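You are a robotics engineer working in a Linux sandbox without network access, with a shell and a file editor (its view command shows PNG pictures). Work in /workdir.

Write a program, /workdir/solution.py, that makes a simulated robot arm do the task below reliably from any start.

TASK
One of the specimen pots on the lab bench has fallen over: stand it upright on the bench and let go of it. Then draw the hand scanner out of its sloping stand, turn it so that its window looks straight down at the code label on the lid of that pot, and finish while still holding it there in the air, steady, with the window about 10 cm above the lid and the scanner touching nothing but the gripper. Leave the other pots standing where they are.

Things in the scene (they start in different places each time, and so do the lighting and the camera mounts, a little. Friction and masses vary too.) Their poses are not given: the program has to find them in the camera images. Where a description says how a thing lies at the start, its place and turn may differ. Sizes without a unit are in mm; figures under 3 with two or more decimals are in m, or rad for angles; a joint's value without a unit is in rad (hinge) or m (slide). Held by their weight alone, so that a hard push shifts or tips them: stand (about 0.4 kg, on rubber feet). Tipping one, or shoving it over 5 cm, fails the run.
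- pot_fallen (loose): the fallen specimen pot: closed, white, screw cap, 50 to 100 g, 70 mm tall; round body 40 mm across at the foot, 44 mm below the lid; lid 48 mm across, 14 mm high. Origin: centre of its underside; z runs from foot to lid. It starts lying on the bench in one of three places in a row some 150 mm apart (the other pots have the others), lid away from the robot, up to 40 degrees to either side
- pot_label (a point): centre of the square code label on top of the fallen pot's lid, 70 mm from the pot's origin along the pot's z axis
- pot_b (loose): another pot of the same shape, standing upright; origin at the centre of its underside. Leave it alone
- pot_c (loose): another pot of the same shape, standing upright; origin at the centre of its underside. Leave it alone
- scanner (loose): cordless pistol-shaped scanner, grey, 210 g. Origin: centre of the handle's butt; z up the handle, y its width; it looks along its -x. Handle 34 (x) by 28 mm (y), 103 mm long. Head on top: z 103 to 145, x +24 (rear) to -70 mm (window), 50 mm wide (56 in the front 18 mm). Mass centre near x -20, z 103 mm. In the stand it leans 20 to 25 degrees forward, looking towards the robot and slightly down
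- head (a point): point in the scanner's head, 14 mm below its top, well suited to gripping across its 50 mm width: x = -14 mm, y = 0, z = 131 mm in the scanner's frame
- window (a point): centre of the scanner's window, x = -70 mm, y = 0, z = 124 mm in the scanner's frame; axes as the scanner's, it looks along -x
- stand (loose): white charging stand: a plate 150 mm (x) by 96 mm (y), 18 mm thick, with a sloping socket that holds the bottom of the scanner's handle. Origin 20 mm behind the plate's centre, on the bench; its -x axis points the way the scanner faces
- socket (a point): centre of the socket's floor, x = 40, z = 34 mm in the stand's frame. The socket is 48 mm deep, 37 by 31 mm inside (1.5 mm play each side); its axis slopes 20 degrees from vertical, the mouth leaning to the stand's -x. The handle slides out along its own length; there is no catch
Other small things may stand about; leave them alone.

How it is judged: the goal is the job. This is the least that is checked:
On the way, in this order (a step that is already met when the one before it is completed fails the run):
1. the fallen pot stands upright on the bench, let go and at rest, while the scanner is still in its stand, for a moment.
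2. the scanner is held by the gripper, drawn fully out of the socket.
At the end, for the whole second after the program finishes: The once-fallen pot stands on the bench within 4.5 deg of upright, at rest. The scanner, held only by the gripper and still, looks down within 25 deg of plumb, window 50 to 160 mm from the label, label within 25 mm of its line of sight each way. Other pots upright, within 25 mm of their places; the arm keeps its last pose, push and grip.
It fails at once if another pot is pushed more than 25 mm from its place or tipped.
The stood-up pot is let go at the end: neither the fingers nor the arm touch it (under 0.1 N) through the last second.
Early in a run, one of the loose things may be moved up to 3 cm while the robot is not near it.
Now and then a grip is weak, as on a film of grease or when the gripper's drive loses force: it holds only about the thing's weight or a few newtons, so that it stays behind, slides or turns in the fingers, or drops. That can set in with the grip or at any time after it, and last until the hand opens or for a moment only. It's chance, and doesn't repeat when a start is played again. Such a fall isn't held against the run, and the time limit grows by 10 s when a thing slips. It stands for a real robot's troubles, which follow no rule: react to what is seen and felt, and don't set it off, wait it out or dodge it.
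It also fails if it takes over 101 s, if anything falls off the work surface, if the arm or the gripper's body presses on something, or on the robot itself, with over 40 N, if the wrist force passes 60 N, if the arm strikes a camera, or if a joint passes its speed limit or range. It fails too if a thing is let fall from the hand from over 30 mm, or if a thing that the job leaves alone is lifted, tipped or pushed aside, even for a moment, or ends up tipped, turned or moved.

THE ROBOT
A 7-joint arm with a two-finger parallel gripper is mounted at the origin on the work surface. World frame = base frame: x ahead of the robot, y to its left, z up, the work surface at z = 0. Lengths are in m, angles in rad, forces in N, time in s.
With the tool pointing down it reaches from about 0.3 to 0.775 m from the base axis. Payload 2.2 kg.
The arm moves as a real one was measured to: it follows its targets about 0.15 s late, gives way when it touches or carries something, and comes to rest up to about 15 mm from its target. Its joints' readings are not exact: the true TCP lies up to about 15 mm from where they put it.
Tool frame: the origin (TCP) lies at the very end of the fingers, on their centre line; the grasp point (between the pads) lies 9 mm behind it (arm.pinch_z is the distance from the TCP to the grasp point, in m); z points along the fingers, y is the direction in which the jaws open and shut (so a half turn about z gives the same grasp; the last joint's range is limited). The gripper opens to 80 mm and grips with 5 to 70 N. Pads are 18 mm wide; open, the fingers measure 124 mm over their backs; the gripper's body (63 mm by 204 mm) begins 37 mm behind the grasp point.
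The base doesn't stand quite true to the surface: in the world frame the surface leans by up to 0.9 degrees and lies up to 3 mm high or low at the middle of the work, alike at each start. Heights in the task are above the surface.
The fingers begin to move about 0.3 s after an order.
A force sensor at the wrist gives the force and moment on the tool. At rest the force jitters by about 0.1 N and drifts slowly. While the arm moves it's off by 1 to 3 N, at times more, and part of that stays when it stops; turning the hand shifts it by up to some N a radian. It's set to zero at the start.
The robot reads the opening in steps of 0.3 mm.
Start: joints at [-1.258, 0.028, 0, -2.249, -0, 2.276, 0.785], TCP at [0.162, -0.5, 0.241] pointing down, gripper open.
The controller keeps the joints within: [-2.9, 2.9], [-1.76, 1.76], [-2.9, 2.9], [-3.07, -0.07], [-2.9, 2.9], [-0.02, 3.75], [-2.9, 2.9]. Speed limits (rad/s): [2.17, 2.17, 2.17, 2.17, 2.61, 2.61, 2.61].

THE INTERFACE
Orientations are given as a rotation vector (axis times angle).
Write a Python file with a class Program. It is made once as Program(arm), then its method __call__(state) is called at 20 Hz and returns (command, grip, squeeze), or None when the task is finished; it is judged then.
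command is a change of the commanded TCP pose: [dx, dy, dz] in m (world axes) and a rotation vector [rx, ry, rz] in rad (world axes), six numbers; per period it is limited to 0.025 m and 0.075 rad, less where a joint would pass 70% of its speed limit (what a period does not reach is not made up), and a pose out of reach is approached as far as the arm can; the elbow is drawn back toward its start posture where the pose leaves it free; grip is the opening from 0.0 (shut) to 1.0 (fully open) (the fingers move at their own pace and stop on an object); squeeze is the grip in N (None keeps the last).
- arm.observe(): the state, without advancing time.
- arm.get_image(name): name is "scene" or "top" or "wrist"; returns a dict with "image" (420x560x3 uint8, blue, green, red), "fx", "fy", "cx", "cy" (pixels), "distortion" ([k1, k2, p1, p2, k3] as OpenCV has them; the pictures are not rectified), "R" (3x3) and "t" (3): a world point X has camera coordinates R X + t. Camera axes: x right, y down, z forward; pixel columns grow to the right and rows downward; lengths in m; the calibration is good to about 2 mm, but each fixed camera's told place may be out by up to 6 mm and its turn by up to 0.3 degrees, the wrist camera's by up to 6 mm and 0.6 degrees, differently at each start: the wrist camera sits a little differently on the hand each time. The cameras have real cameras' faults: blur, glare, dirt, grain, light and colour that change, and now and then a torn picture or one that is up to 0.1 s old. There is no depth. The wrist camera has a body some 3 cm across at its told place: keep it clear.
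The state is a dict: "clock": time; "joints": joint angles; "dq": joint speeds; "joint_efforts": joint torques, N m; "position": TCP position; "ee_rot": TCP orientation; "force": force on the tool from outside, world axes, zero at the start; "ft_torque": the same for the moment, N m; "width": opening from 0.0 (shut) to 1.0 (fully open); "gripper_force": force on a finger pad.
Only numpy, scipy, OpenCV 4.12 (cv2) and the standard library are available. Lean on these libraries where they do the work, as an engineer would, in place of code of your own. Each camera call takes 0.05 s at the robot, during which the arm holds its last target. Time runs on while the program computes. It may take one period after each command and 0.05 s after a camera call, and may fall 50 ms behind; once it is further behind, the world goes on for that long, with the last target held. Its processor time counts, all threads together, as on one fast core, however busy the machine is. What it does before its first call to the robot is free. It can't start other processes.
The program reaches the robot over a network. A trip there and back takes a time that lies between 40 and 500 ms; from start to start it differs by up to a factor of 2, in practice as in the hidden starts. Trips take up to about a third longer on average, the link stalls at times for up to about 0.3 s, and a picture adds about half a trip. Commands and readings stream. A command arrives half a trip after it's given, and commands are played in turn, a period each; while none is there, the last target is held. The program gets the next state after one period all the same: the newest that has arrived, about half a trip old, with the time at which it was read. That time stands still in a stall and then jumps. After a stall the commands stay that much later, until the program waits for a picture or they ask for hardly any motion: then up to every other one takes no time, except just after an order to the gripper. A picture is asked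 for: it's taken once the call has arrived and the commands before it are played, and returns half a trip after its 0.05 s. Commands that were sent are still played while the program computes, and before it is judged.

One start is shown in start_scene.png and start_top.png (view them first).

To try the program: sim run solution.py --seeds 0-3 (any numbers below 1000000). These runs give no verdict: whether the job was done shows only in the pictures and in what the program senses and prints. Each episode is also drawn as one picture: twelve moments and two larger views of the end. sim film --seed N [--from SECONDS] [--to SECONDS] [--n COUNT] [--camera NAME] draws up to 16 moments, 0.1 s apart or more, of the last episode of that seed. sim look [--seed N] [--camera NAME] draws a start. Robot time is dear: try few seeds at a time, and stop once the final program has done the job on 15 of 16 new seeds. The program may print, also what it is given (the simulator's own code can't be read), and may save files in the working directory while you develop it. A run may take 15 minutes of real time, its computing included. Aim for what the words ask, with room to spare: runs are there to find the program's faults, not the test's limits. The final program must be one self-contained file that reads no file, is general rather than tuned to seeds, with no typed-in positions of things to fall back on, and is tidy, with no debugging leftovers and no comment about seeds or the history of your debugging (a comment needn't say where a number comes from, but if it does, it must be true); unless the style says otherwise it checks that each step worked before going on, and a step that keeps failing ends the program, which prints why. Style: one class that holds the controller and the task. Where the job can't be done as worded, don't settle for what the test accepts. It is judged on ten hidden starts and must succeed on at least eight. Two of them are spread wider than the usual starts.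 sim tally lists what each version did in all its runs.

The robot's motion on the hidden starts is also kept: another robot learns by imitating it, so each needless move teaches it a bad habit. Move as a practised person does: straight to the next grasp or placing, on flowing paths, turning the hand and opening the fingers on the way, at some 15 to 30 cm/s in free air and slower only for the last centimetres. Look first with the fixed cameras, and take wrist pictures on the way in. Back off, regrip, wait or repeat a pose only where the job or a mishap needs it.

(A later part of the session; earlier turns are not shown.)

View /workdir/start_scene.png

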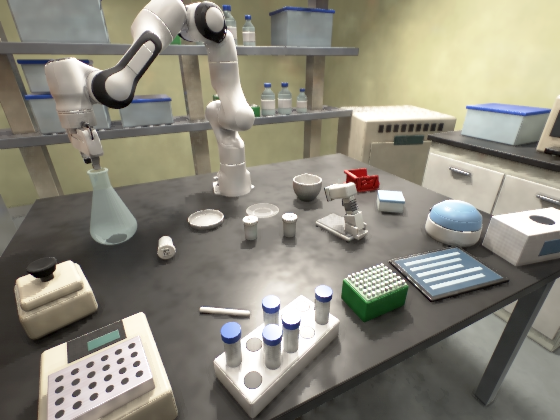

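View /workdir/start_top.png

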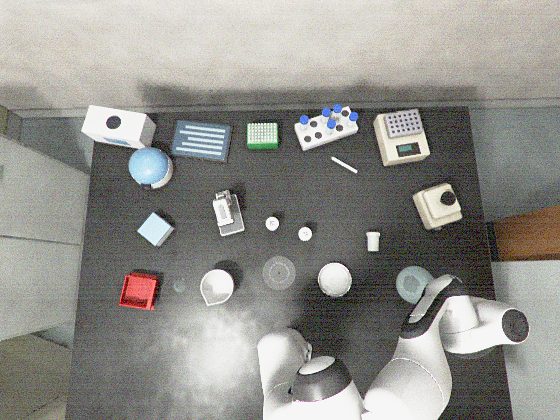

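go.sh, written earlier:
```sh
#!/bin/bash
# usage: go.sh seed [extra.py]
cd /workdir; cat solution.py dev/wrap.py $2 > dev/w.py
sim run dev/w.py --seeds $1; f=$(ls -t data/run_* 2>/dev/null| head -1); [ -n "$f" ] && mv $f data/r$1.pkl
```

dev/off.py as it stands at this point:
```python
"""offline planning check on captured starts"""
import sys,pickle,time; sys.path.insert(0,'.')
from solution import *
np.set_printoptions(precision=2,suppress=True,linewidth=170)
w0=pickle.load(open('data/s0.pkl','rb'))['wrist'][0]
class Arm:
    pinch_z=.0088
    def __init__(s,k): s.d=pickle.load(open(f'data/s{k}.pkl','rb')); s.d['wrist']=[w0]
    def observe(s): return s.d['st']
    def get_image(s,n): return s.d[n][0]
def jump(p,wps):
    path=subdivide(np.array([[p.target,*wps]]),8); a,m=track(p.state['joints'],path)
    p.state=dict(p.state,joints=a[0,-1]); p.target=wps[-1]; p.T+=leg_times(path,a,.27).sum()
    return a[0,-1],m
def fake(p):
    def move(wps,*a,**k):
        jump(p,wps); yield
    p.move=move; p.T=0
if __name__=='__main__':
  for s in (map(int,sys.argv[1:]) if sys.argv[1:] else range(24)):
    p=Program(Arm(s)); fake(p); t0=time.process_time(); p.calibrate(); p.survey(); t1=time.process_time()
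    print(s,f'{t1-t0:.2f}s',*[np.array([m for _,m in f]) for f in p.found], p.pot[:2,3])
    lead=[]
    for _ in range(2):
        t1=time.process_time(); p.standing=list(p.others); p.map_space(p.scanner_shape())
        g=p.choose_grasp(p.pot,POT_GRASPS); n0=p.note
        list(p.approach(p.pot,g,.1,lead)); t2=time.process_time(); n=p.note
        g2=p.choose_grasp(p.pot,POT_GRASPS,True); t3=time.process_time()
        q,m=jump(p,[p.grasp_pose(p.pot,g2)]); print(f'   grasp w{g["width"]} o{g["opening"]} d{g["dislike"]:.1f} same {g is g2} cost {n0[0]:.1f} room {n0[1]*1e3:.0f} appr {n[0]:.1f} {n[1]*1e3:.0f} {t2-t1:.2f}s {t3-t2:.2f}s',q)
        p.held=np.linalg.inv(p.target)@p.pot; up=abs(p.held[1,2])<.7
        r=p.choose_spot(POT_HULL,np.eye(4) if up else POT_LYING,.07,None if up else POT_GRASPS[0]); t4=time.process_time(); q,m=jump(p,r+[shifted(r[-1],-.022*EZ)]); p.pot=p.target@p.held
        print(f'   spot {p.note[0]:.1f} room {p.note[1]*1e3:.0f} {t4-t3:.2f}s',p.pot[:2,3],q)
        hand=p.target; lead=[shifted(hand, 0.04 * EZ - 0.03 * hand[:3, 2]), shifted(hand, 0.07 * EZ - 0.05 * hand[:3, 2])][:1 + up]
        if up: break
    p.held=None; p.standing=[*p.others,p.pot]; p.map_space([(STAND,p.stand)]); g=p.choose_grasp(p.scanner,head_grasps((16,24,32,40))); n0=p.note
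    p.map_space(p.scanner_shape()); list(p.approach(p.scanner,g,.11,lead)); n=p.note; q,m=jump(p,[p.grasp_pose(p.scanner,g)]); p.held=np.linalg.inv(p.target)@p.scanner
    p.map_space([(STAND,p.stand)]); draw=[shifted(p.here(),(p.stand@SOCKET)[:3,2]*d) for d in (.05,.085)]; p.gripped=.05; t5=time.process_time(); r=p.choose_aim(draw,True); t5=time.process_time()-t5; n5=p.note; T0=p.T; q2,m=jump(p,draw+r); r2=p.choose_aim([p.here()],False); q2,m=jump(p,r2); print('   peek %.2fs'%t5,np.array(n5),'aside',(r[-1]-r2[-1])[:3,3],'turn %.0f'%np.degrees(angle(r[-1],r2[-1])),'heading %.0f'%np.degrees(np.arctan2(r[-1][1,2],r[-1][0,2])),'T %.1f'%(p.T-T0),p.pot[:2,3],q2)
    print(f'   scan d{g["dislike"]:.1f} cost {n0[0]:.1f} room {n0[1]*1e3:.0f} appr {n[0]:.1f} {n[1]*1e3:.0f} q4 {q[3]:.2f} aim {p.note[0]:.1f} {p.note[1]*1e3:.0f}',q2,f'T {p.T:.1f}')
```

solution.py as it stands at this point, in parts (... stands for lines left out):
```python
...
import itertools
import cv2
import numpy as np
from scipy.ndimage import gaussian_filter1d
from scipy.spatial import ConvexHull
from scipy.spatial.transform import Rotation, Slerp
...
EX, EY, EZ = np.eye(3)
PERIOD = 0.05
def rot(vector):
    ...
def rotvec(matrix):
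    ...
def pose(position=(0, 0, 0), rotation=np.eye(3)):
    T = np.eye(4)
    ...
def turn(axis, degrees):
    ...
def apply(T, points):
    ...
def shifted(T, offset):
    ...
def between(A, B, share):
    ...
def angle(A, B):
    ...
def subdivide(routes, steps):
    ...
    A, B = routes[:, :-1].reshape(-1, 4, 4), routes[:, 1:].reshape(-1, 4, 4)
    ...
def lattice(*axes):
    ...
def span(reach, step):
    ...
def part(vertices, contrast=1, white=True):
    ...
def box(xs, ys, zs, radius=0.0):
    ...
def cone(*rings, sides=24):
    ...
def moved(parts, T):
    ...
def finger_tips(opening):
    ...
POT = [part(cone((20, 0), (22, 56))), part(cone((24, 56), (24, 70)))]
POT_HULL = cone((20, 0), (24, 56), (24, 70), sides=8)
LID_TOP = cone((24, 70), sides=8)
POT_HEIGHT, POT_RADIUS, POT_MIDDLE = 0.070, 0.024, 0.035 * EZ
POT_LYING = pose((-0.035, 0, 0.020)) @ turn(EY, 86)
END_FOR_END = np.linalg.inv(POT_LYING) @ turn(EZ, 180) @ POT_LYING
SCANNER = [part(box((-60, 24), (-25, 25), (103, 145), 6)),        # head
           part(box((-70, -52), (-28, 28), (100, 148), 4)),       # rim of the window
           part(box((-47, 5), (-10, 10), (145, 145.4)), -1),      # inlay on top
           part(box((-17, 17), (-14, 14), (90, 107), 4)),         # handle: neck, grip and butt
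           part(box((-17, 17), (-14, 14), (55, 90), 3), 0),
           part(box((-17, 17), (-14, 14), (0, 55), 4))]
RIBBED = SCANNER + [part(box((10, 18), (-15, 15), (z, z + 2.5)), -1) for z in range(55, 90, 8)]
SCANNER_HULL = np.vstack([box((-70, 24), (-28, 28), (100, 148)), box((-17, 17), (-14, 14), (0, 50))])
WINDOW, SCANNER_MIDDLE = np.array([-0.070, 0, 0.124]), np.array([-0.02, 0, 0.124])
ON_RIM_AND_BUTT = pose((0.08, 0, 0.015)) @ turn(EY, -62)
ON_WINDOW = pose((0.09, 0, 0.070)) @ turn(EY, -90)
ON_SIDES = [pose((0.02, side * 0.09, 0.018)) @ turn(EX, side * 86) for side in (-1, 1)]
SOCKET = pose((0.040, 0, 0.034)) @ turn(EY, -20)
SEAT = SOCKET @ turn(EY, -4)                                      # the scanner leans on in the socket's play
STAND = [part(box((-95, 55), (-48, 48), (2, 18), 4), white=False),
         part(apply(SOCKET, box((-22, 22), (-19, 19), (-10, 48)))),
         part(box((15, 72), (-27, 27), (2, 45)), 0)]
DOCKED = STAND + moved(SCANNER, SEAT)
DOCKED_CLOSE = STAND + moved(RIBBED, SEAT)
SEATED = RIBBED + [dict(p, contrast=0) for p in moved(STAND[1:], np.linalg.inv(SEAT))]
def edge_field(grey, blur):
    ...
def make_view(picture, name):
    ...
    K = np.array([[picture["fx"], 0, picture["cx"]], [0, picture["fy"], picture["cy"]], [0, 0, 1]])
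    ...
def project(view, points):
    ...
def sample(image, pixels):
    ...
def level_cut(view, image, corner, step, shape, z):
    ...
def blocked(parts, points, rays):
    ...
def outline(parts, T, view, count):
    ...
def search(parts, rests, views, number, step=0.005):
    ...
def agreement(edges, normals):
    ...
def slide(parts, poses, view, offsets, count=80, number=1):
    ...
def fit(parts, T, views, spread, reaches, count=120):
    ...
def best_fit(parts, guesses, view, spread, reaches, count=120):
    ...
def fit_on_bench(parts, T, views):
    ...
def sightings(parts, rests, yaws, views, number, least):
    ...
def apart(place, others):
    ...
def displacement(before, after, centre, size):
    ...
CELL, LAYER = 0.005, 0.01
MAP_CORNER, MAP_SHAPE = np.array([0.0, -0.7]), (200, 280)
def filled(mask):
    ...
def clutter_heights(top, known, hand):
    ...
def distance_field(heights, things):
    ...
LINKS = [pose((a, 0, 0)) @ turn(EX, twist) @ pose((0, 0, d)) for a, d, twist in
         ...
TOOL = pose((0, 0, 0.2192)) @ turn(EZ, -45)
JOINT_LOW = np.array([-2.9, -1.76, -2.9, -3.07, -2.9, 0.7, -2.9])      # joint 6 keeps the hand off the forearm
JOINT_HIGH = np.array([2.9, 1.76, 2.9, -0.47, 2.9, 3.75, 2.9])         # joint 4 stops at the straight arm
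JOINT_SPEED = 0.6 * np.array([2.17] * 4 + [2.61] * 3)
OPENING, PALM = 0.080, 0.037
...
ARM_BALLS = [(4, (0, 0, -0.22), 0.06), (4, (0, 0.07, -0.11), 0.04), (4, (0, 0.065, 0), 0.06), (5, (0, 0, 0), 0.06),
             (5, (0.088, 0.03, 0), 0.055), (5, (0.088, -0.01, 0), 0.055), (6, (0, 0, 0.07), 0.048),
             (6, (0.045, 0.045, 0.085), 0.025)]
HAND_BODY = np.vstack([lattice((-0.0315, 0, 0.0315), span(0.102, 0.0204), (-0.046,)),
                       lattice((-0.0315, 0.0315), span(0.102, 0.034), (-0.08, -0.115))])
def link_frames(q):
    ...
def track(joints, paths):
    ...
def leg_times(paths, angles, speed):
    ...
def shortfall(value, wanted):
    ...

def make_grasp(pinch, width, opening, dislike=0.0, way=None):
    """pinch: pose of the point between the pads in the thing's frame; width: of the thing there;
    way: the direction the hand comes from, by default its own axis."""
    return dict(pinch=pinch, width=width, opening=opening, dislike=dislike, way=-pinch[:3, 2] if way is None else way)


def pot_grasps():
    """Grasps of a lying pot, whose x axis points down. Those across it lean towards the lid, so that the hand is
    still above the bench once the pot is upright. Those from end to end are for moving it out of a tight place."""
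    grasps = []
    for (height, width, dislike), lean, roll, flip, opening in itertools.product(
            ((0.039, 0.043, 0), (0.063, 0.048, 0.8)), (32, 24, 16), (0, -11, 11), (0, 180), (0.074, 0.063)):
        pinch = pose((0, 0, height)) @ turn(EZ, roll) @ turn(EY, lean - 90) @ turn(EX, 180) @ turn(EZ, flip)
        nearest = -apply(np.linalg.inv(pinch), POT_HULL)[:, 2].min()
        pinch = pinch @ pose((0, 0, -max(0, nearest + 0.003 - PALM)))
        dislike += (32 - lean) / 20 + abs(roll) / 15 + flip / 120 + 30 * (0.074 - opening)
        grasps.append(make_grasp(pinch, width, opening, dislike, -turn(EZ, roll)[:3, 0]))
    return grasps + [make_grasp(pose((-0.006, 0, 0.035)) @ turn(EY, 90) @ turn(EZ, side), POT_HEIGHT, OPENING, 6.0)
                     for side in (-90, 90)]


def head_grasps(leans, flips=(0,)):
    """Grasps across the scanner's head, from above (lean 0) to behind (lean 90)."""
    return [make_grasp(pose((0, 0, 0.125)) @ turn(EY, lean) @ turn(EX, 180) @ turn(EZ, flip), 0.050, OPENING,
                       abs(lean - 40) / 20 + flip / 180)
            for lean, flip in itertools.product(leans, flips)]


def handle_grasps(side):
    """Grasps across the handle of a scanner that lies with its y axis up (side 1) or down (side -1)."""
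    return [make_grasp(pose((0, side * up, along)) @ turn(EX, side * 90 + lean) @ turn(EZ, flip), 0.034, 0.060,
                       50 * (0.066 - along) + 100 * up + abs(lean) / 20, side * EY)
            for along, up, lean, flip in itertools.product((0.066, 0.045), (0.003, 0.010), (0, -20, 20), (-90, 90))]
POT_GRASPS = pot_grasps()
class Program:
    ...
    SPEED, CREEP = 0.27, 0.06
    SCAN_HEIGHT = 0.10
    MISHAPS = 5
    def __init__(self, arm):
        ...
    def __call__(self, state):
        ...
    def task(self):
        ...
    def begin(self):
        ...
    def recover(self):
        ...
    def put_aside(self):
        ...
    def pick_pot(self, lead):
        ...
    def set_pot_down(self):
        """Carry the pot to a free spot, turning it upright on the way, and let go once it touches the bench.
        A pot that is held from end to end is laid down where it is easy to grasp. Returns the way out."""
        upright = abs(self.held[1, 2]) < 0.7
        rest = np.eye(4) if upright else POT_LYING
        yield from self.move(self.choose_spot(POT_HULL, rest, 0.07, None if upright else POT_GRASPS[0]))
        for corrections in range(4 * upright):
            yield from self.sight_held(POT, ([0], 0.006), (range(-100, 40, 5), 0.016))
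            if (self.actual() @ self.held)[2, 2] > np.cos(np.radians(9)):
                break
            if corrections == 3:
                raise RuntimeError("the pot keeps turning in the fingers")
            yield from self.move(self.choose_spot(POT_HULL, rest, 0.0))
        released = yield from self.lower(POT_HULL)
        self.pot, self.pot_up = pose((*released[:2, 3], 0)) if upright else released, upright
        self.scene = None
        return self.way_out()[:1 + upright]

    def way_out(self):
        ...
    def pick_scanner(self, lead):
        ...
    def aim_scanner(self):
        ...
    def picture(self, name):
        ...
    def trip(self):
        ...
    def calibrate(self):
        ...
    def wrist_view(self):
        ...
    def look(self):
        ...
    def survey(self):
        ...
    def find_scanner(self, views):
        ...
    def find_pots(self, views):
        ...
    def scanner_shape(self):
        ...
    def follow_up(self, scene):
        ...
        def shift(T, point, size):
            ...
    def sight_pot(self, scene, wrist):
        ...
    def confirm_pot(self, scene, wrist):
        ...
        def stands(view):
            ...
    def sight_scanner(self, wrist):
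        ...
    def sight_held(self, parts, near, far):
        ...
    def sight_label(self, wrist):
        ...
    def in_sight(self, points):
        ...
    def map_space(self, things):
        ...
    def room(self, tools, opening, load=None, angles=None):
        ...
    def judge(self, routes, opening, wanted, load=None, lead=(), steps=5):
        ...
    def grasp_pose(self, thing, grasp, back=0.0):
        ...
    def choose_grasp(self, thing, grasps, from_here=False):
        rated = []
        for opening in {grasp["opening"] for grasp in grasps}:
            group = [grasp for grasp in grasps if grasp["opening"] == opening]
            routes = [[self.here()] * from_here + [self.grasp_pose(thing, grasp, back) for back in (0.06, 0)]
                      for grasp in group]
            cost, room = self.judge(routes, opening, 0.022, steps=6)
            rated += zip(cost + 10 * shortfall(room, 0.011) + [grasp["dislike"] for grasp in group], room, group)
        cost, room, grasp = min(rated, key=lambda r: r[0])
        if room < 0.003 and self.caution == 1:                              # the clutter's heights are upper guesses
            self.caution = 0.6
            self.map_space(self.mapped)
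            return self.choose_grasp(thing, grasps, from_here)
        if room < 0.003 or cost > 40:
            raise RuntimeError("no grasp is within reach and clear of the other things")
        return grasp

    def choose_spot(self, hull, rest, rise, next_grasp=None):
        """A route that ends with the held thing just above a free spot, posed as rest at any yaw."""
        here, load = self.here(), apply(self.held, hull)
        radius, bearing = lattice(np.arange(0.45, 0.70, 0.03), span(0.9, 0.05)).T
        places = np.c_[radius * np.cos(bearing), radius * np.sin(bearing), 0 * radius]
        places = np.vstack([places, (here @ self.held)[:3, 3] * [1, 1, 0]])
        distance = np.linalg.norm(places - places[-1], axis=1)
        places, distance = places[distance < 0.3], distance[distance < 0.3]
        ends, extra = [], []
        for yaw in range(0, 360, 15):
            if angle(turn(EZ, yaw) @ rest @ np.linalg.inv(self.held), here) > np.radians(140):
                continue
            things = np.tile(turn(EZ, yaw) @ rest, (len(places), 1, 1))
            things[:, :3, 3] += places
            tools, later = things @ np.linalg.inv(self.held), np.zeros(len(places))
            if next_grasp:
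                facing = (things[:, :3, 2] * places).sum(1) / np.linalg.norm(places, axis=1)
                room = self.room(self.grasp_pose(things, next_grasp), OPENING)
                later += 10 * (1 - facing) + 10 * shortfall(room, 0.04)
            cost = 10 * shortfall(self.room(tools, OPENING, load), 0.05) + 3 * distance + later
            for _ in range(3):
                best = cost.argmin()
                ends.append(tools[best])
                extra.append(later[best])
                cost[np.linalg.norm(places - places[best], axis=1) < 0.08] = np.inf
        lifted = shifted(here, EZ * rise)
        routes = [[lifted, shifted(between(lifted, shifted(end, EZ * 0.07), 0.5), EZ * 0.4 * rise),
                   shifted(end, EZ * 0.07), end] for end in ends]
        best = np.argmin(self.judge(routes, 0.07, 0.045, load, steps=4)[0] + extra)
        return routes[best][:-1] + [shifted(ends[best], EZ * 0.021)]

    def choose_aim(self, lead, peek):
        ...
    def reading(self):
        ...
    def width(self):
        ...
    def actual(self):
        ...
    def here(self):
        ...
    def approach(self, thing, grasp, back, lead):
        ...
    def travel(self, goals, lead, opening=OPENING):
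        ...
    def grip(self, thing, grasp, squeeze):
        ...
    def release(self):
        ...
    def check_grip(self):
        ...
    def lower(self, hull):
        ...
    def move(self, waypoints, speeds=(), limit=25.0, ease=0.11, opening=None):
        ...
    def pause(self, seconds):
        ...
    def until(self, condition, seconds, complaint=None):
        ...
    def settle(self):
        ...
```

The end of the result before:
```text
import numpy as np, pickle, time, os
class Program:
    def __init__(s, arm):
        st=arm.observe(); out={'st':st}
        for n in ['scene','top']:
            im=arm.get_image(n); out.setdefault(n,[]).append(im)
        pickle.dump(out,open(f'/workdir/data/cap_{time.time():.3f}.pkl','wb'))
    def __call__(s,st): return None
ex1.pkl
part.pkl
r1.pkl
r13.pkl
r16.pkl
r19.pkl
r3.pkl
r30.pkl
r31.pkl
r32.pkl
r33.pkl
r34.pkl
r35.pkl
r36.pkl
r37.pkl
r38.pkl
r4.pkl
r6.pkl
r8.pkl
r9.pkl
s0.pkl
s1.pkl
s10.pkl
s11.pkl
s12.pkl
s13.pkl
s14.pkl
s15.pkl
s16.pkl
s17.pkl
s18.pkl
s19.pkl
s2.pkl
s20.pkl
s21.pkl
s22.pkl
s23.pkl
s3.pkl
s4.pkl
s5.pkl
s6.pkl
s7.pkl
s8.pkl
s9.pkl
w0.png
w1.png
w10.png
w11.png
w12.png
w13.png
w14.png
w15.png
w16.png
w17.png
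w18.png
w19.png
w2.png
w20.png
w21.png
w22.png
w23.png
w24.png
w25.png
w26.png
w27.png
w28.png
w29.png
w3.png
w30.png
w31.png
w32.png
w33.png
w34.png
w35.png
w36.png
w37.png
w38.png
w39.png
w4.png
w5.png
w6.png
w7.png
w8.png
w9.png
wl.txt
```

```bash
cd /workdir && cat > dev/t12.py <<'E'
import sys; sys.path.insert(0,'.'); sys.path.insert(0,'dev')
from off import *
import solution
p=Program(Arm(6)); fake(p); p.calibrate(); p.survey(); p.clutter*=0; p.map_space([])
class Q(Program):
    def judge(s,*a,**k):
        c,r=Program.judge(s,*a,**k); s.all.append(r); return c,r
p.__class__=Q
for place,yaw in (((.55,-.05,0),0),((.42,-.25,0),30)):
  F=pose(place)@turn(EZ,yaw); pot=F@POT_LYING
  for x in np.arange(.15,-.101,-.0125):
    row=''
    for y in np.arange(.125,-.126,-.0125):
        gap=np.hypot(max(abs(x)-.035,0),max(abs(y)-.023,0))-.024
        if gap<.006: row+='   .'; continue
        p.standing=[pose(apply(F,(x,y,0)))]; p.all=[]; p.caution=.6
        try:
            g=p.choose_grasp(pot,POT_GRASPS)
            r=p.judge([[p.grasp_pose(pot,g,b) for b in (.06,0)]],g['opening'],.022,steps=6)[1][0]
            k='e' if g['width']>.06 else 'v' if g['pinch'][2,2]>-.2 else ' '
            row+='%3d%s'%(r*1e3,k)
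        except RuntimeError: row+='  XX'
    print('%4d'%(x*1e3),row)
  print()
E
python dev/t12.py
```

```text
 150  47  47  47  47  35  24  24  16  15  28e 27e  9  15  16  24  24  35  47  47  47  47 
 137  47  46  45  43  31  19  17  15  15e 17e 15e 17e 15e 15  17  19  31  43  45  46  47 
 124  39  35  34  36  29  16  20   9   4e  5e  3e  5e  4e 10  20  16  29  36  34  35  39 
 112  27  23  22  24  22  21  17   8   XX  XX  XX  XX  XX  8  17  16  22  24  22  23  27 
  99  25  21  20  22  20  17  17  10   4   XX  XX  XX  4  10  17  17  20  22  20  21  25 
  87  23  22  21  21  21  21  19   8   XX  XX  XX  XX  XX  8  19  21  21  21  21  22  23 
  74  21  14  10  10   9  10   9   9   3   XX  XX  XX  3   9   9  10   9  10  10  14  21 
  62  12  57e 44e 32e 19e  7e  XX  XX   .   .   .   .   .  XX  XX  7e 19e 32e 39e 42e 12 
  49  10  57e 44e 32e 20e  8e  XX   .   .   .   .   .   .   .  XX  8e 20e 29e 30e 33e 10 
  37  12  57e 44e 32e 19e  7e   .   .   .   .   .   .   .   .   .  7e 19e 22e 23e 26e 12 
  24  13  57e 44e 32e 20e  7e   .   .   .   .   .   .   .   .   .  7e 20e 32e 44e 21e 13 
  12  21  13  10  10  19e  7e   .   .   .   .   .   .   .   .   .  7e 19e 10  10  13  21 
   0  24  20  19  16  19e  7e   .   .   .   .   .   .   .   .   .  7e 19e 16  19  20  24 
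 -12  22  23  21  19  15   8    .   .   .   .   .   .   .   .   .  8  15  19  21  23  22 
 -25  25  21  20  19  19  16    .   .   .   .   .   .   .   .   . 16  19  19  20  21  25 
 -37  30  25  22  20  30  26    .   .   .   .   .   .   .   .   . 26  30  20  22  25  30 
 -50  26  22  21  21  21  18  38    .   .   .   .   .   .   . 38  18  21  21  21  22  26 
 -62  37  34  33  33  33  29  28  28    .   .   .   .   . 28  28  29  33  33  33  34  37 
 -75  47  46  45  46  44  41  40  40  41  45  45  45  41  40  40  41  44  46  45  46  47 
 -87  47  47  47  47  47  47  47  47  47  47  47  47  47  47  47  47  47  47  47  47  47 
-100  47  47  47  47  47  47  47  47  47  47  47  47  47  47  47  47  47  47  47  47  47 

 150  47  47  47  47  35  24  24  16  15   9  27e  9  15  16  24  24  35  47  47  47  47 
 137  47  46  45  43  31  19  17  15  15e 17e 15e 17e 15e 15  17  19  31  43  45  46  47 
 124  39  35  34  36  29  16  20   9   4e  5e  3e  5e  4e 10  20  16  29  36  34  35  39 
 112  27  23  22  24  22  21  17   8   XX  XX  XX  XX  XX  8  17  21  22  24  22  23  27 
  99  25  21  20  22  20  17  17  10   4   XX  XX  XX  4  10  17  17  20  22  20  21  25 
  87  25  22  21  21  21  21  19   8   XX  XX  XX  XX  XX  8  19  21  21  21  21  22  23 
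  74  21  14  10  10   9  10   9   9   3   XX  XX  XX  3   9   9  10   9  10  10  14  21 
  62  12  57e 44e 32e 19e  7e  XX  XX   .   .   .   .   .  XX  XX  7e 19e 32e 39e 42e 12 
  49  10  57e 44e 32e 20e  8e  XX   .   .   .   .   .   .   .  XX  8e 20e 29e 30e 33e 10 
  37  12  57e 44e 32e 19e  7e   .   .   .   .   .   .   .   .   .  7e 19e 22e 23e 26e 12 
  24  13  57e 44e 32e 20e  7e   .   .   .   .   .   .   .   .   .  7e 18e 18e 19e 21e 13 
  12  21  13  10  10  19e  7e   .   .   .   .   .   .   .   .   .  7e 18e 10  10  13  21 
   0  24  20  19  16  19e  7e   .   .   .   .   .   .   .   .   .  7e 18e 16  19  20  24 
 -12  22  23  21  19  15   8    .   .   .   .   .   .   .   .   .  8  15  19  21  23  22 
 -25  25  21  20  19  19  16    .   .   .   .   .   .   .   .   . 16  19  19  20  21  25 
 -37  30  25  22  20  30  26    .   .   .   .   .   .   .   .   . 26  30  20  22  25  30 
 -50  26  22  21  21  21  18  38    .   .   .   .   .   .   . 38  18  21  21  21  22  26 
 -62  37  34  33  33  33  29  28  28    .   .   .   .   . 28  28  29  33  33  33  34  37 
 -75  47  46  45  46  44  41  40  40  41  45  45  45  41  40  40  41  44  46  45  46  47 
 -87  47  47  47  47  47  47  47  47  47  47  47  47  47  47  47  47  47  47  47  47  47 
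-100  47  47  47  47  47  47  47  47  47  47  47  47  47  47  47  47  47  47  47  47  47
```

```bash
cd /workdir && python - <<'E'
s=open('solution.py').read()
def rep(a,b):
    global s
    assert s.count(a)==1,a
    s=s.replace(a,b)
a=s.index("def pot_grasps():"); b=s.index("def head_grasps(")
s=s[:a]+'''def pot_grasps():
    """Grasps of a lying pot, whose x axis points down. To stand it up the hand leans towards the lid, so that it is
    still above the bench afterwards. The other grasps, across the foot or from end to end, only serve to move
    the pot out of a tight place."""
    leaning = [(height, width, lean, dislike + (32 - lean) / 20)
               for height, width, dislike in ((0.039, 0.043, 0), (0.063, 0.048, 0.8)) for lean in (32, 24, 16)]
    at_foot = [(0.024, 0.042, lean, 6.0) for lean in (0, -20)]
    grasps = []
    for (height, width, lean, dislike), roll, flip, opening in itertools.product(
            leaning + at_foot, (0, -11, 11), (0, 180), (0.074, 0.063)):
        pinch = pose((0, 0, height)) @ turn(EZ, roll) @ turn(EY, lean - 90) @ turn(EX, 180) @ turn(EZ, flip)
        nearest = -apply(np.linalg.inv(pinch), POT_HULL)[:, 2].min()
        pinch = pinch @ pose((0, 0, -max(0, nearest + 0.003 - PALM)))
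        dislike += abs(roll) / 15 + flip / 120 + 30 * (0.074 - opening)
        grasps.append(make_grasp(pinch, width, opening, dislike, -turn(EZ, roll)[:3, 0]))
    for roll, side in itertools.product((0, -20, 20), (-90, 90)):
        pinch = turn(EZ, roll) @ pose((-0.006, 0, 0.035)) @ turn(EY, 90) @ turn(EZ, side)
        grasps.append(make_grasp(pinch, POT_HEIGHT, OPENING, 6.0 + abs(roll) / 15))
    return grasps


'''+s[b:]
rep('''        A pot that is held from end to end is laid down where it is easy to grasp. Returns the way out."""
        upright = abs(self.held[1, 2]) < 0.7
''','''        If the grasp does not allow that, lay it down where it is easy to grasp. Returns the way out."""
        upright = self.held[2, 2] < -np.sin(np.radians(8))                  # the hand leans towards the lid
''')
open('solution.py','w').write(s)
E
python dev/t12.py
```

```text
 150  47  47  47  47  35  24  24  16  15  54v 54v 54v 15  16  24  24  35  47  47  47  47 
 137  47  46  45  43  31  19  17  15  54v 54v 54v 54v 54v 15  17  19  31  43  45  46  47 
 124  39  35  34  36  29  16  20   9  54v 54v 54v 54v 54v 10  20  16  29  36  34  35  39 
 112  27  23  22  24  22  21  17  54v 54v 54v 54v 54v 54v 54v 17  16  22  24  22  23  27 
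  99  25  21  20  22  20  17  17  54v 54v 53v 52v 53v 54v 54v 17  17  20  22  20  21  25 
  87  23  22  21  21  21  21  19  52v 48v 46v 46v 46v 48v 52v 19  21  21  21  21  22  23 
  74  21  14  10  10   9  10   9  46v 43v 41v 41v 41v 43v 46v  9  10   9  10  10  14  21 
  62  12  36v 35v 36v 36v 35v 36v 36v   .   .   .   .   . 36v 36v 35v 36v 36v 35v 36v 12 
  49  10  24v 23v 23v 23v 23v 24v   .   .   .   .   .   .   . 24v 23v 23v 23v 23v 24v 10 
  37  12  57e 44e 32e 19e 24e   .   .   .   .   .   .   .   .   . 24e 19e 22e 23e 26e 12 
  24  13  57e 44e 32e 20e 24e   .   .   .   .   .   .   .   .   . 24e 20e 32e 44e 21e 13 
  12  21  13  10  10  19e 24e   .   .   .   .   .   .   .   .   . 24e 19e 10  10  13  21 
   0  24  20  19  16  19e 24e   .   .   .   .   .   .   .   .   . 24e 19e 16  19  20  24 
 -12  22  23  21  19  15  24e   .   .   .   .   .   .   .   .   . 24e 15  19  21  23  22 
 -25  25  21  20  19  19  16    .   .   .   .   .   .   .   .   . 16  19  19  20  21  25 
 -37  30  25  22  20  30  26    .   .   .   .   .   .   .   .   . 26  30  20  22  25  30 
 -50  26  22  21  21  21  18  38    .   .   .   .   .   .   . 38  18  21  21  21  22  26 
 -62  37  34  33  33  33  29  28  28    .   .   .   .   . 28  28  29  33  33  33  34  37 
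 -75  47  46  45  46  44  41  40  40  41  45  45  45  41  40  40  41  44  46  45  46  47 
 -87  47  47  47  47  47  47  47  47  47  47  47  47  47  47  47  47  47  47  47  47  47 
-100  47  47  47  47  47  47  47  47  47  47  47  47  47  47  47  47  47  47  47  47  47 

 150  47  47  47  47  35  24  24  16  15   9  27e  9  15  16  24  24  35  47  47  47  47 
 137  47  46  45  43  31  19  17  15  41v 39v 38v 39v 41v 15  17  19  31  43  45  46  47 
 124  39  35  34  36  29  16  20   9  33v 30v 29v 30v 33v 10  20  16  29  36  34  35  39 
 112  27  23  22  24  22  21  17  30v 25v 23v 22v 23v 25v 30v 17  21  22  24  22  23  27 
  99  25  21  20  22  20  17  17  24v 20v 18v 52v 18v 20v 10  17  17  20  22  20  21  25 
  87  25  22  21  21  21  21  19  21v 48v 46v 46v 46v 48v 21v 19  21  21  21  21  22  23 
  74  21  14  10  10   9  10   9  19v 43v 41v 41v 41v 43v  9   9  10   9  10  10  14  21 
  62  12  57e 44e 32e 21v 20v 21v 19v   .   .   .   .   . 19v 21v 20v 21v 32e 39e 42e 12 
  49  10  57e 44e 32e 20e 23v 24v   .   .   .   .   .   .   . 24v 23v 20e 29e 30e 33e 10 
  37  12  57e 44e 32e 19e 24e   .   .   .   .   .   .   .   .   . 16v 19e 22e 23e 26e 12 
  24  13  57e 44e 32e 20e 24e   .   .   .   .   .   .   .   .   . 24e 18e 18e 19e 21e 13 
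  12  21  13  10  10  19e 24e   .   .   .   .   .   .   .   .   . 24e 18e 10  10  13  21 
   0  24  20  19  16  19e 24e   .   .   .   .   .   .   .   .   . 24e 18e 16  19  20  24 
 -12  22  23  21  19  15  24e   .   .   .   .   .   .   .   .   .  8  15  19  21  23  22 
 -25  25  21  20  19  19  16    .   .   .   .   .   .   .   .   . 16  19  19  20  21  25 
 -37  30  25  22  20  30  26    .   .   .   .   .   .   .   .   . 26  30  20  22  25  30 
 -50  26  22  21  21  21  18  38    .   .   .   .   .   .   . 38  18  21  21  21  22  26 
 -62  37  34  33  33  33  29  28  28    .   .   .   .   . 28  28  29  33  33  33  34  37 
 -75  47  46  45  46  44  41  40  40  41  45  45  45  41  40  40  41  44  46  45  46  47 
 -87  47  47  47  47  47  47  47  47  47  47  47  47  47  47  47  47  47  47  47  47  47 
-100  47  47  47  47  47  47  47  47  47  47  47  47  47  47  47  47  47  47  47  47  47
```

```bash
cd /workdir && python - <<'E'
s=open('solution.py').read()
def rep(a,b):
    global s
    assert s.count(a)==1,a
    s=s.replace(a,b)
rep("cost + 10 * shortfall(room, 0.011)","cost + 30 * shortfall(room, 0.014)")
rep('''        lifted = shifted(here, EZ * rise)
''','''        lifted = shifted(here, EZ * rise)
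        if rise and self.room(lifted, 0.07, load) < 0.025:                  # get above a close neighbour first
            lifted = shifted(lifted, EZ * 0.03)
''')
open('solution.py','w').write(s)
o=open('dev/off.py').read()
o=o.replace("*[np.array([m for _,m in f]) for f in p.found], ","").replace("up=abs(p.held[1,2])<.7","up=p.held[2,2]<-.14")
o=o.replace("def fake(p):","def fake(p):\n    J=p.judge\n    def judge(*a,**k):\n        c,r=J(*a,**k); p.note=c.min(),r[c.argmin()]; return c,r\n    p.judge=judge")
open('dev/off.py','w').write(o)
E
python dev/off.py 3 4 8 10 16 17 19 20 | grep -v "peek\|scan" | cut -c1-130; dev/go.sh 110 dev/x_side.py
```

```text
3 0.48s [ 0.52 -0.43]
   grasp w0.07 o0.08 d7.3 same True cost 8.0 room 5 appr 1.6 60 0.19s 0.08s [-0.63  0.8  -0.04 -1.82 -0.48  2.92  1.82]
   spot 0.6 room 57 0.08s [ 0.5  -0.32] [-0.37  0.7  -0.16 -1.95 -0.58  2.72  2.67]
   grasp w0.043 o0.074 d0.0 same True cost 0.3 room 47 appr 1.9 53 0.14s 0.08s [-0.6   0.99  0.13 -1.3  -0.23  1.8   0.65]
   spot 2.7 room 45 0.07s [ 0.42 -0.29] [-1.09  0.85  0.29 -1.73  0.42  1.73 -1.84]
4 0.48s [ 0.51 -0.22]
   grasp w0.048 o0.074 d1.5 same True cost 0.9 room 17 appr 2.0 59 0.14s 0.08s [-0.58  0.94  0.13 -1.4  -0.05  1.81  1.31]
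   spot 4.6 room 42 0.06s [ 0.5 -0.1] [-0.92  0.53  0.48 -2.32  1.49  2.39 -1.95]
8 0.45s [ 0.46 -0.14]
   grasp w0.07 o0.08 d6.0 same True cost 1.3 room 17 appr 2.4 60 0.16s 0.09s [-0.44  0.47  0.17 -2.38 -0.1   2.9   1.6 ]
   spot 0.7 room 56 0.10s [ 0.59 -0.03] [-0.07  0.69  0.02 -1.93 -0.02  2.69  2.32]
   grasp w0.043 o0.074 d0.0 same True cost 0.2 room 39 appr 1.4 59 0.16s 0.09s [-0.12  1.    0.11 -1.28 -0.11  1.78  0.8 ]
   spot 2.7 room 45 0.07s [ 0.53 -0.11] [-0.62  0.96  0.27 -1.5   0.35  1.59 -1.84]
10 0.45s [0.5  0.01]
   grasp w0.043 o0.074 d0.7 same True cost 0.7 room 23 appr 3.0 59 0.14s 0.08s [-0.23  0.75  0.24 -1.77 -0.13  1.98  1.35]
   spot 4.4 room 45 0.08s [0.44 0.09] [-0.43  0.47  0.35 -2.5   1.78  2.33 -2.17]
16 0.31s [ 0.45 -0.09]
   grasp w0.043 o0.074 d1.5 same True cost 0.3 room 49 appr 2.6 60 0.12s 0.06s [-0.35  0.53  0.19 -2.21 -0.53  2.48  1.1 ]
   spot 4.1 room 31 0.05s [ 0.38 -0.24] [-1.05  0.89  0.22 -1.76  0.51  1.51 -1.95]
17 0.34s [ 0.42 -0.2 ]
   grasp w0.048 o0.074 d1.5 same True cost 1.1 room 17 appr 1.9 57 0.10s 0.05s [-0.58  0.71  0.15 -1.84 -0.2   2.02  1.14]
   spot 4.0 room 33 0.04s [ 0.55 -0.14] [-0.85  0.77  0.38 -1.87  0.78  2.03 -1.68]
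19 0.31s [ 0.36 -0.41]
   grasp w0.07 o0.08 d6.0 same True cost 1.8 room 14 appr 1.7 44 0.11s 0.06s [-0.9   0.59  0.05 -2.14 -0.03  2.79  2.09]
   spot 0.8 room 40 0.05s [ 0.38 -0.29] [-0.7   0.48  0.04 -2.37 -0.04  2.92  2.25]
   grasp w0.043 o0.074 d0.0 same True cost 0.2 room 46 appr 1.4 68 0.10s 0.05s [-0.71  0.67  0.08 -1.91 -0.12  2.08  0.76]
   spot 2.6 room 45 0.04s [ 0.4  -0.27] [-1.05  0.77  0.23 -1.85  0.47  1.76 -1.91]
20 0.30s [ 0.39 -0.18]
   grasp w0.048 o0.074 d1.5 same True cost 1.2 room 17 appr 2.0 60 0.11s 0.05s [-0.55  0.62  0.19 -2.01 -0.17  2.1   0.44]
   spot 2.1 room 43 0.05s [ 0.48 -0.17] [-0.82  0.54  0.2  -2.22  1.23  2.16 -1.88]
seed 110: ran (40.36 s, 0.97 s of it while the program computed)
  peaks (forces smoothed over 0.04 s; joint_speed as a share of its limit): {'wrist_N': 8.5, 'joint_speed': 0.62}
  printed:
    Traceback (most recent call last):
      File "/workdir/dev/w.py", line 1131, in __call__
        try: r=_P.__call__(s,st)
               ~~~~~~~~~~~^^^^^^
      File "/workdir/dev/w.py", line 524, in __call__
        next(self.steps)
        ~~~~^^^^^^^^^^^^
      File "/workdir/dev/w.py", line 542, in task
        yield from self.aim_scanner()
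      File "/workdir/dev/w.py", line 1178, in aim_scanner
        P,m=fit(POT,slide(POT,[s.pot],v,lattice(g,g,[0])),[v],(.01,.01,.002,.001,.001,.001),(5,3,2))
            ~~~^^^^^^^^^^^^^^^^^^^^^^^^^^^^^^^^^^^^^^^^^^^^^^^^^^^^^^^^^^^^^^^^^^^^^^^^^^^^^^^^^^^^^
      File "/workdir/dev/w.py", line 275, in fit
        start, pivot = T, apply(T, middle)
                          ~~~~~^^^^^^^^^^^
      File "/workdir/dev/w.py", line 42, in apply
        if T.ndim == 2:
           ^^^^^^
    AttributeError: 'list' object has no attribute 'ndim'
    0.97 survey pot [510.1 -77.7] up False docked True stand [564.4 311.9] trip 0.30 [[0.83, 0.6], [0.83, 0.6, 0.59, 0.55], [0.81, 0.8, 0.66, 0.6, 0.6]] scanner [604.2 316.2  33.9] [  1.3 -24.    6.1]
    1.28 grasp w42 o74 dis 6.0 cost 0.3 room 35
    5.00 pot offset [10.  -3.   4.6] m 0.90 moved [ 0.1  0.4 -0.1]
    5.00 grasp w42 o74 dis 6.0 cost 0.5 room 50
    8.00 closed w 41.3 g 25 err [-0.4 -0.1  0.9] F [0.1 0.6 0. ]
    8.00 spot [529.5  54. ] cost 1.2 room 36
    11.38 lowered; touch z -0.0 tilt 87.2
    11.38 grasp w43 o74 dis 0.0 cost 0.2 room 39
    14.03 pot offset [ 11.4 -15.4   5.6] m 0.83 moved [ 0.   0.8 -0.8]
    14.03 grasp w43 o74 dis 0.0 cost 0.4 room 35
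    17.23 closed w 42.3 g 25 err [-0.   0.4  0.1] F [-0.3  0.5  0.1]
    17.23 spot [450.   5.] cost 2.2 room 45
    17.47 WEAK 3.6
    17.86 firm 25.0
    20.72 held pinch [-2.6 -0.  40.6] -> [-8.   0.2 40.5] [0.  1.  0.3] [0.73, 0.85] sag [0.3 0.6 4.4]
    22.81 lowered; touch z -4.4 tilt 2.0
    22.81 grasp w50 o80 dis 0.0 cost 0.2 room 64
    26.50 scanner d [2.1 5.8 1.1] seat [-0.6  0.7 -0.2] [ 0.3  0.2 -0.1] m 0.75
    29.84 closed w 49.3 g 60 err [-1.2 -0.2  0.9] F [-0.   0.1  1.5]
    29.84 aim cost 4.7 room 21
    34.46 held pinch [ -0.5  -0.  126.4] -> [ -1.1   0.  122.4] [ 0.8  1.  -0.7] [0.62, 0.75] sag [-0.4 -2.   4.9]
    34.46 label True [ 0.5 -9.9 -0.5] m 0.81
    34.46 aim cost 0.6 room 98
    36.37 held pinch [ -1.1   0.  122.4] -> [ -1.1   0.  122.4] [ 0.2  0.1 -0.1] [0.71, 0.72] sag [-2.1 -2.4  1.2]
    Done: the window is 103 mm above the lid, 2 degrees from plumb, and aims within 3 mm of the label.
    Traceback (most recent call last):
      File "/workdir/dev/w.py", line 1131, in __call__
        try: r=_P.__call__(s,st)
               ~~~~~~~~~~~^^^^^^
      File "/workdir/dev/w.py", line 524, in __call__
        next(self.steps)
        ~~~~^^^^^^^^^^^^
      File "/workdir/dev/w.py", line 542, in task
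        yield from self.aim_scanner()
      File "/workdir/dev/w.py", line 1178, in aim_scanner
        P,m=fit(POT,slide(POT,[s.pot],v,lattice(g,g,[0])),[v],(.01,.01,.002,.001,.001,.001),(5,3,2))
            ~~~^^^^^^^^^^^^^^^^^^^^^^^^^^^^^^^^^^^^^^^^^^^^^^^^^^^^^^^^^^^^^^^^^^^^^^^^^^^^^^^^^^^^^
      File "/workdir/dev/w.py", line 275, in fit
        start, pivot = T, apply(T, middle)
                          ~~~~~^^^^^^^^^^^
      File "/workdir/dev/w.py", line 42, in apply
        if T.ndim == 2:
           ^^^^^^
    AttributeError: 'list' object has no attribute 'ndim'
    
    38.10 end
seed 110 drawn, picture: /workdir/pics/film_63_110.png
1 run
```

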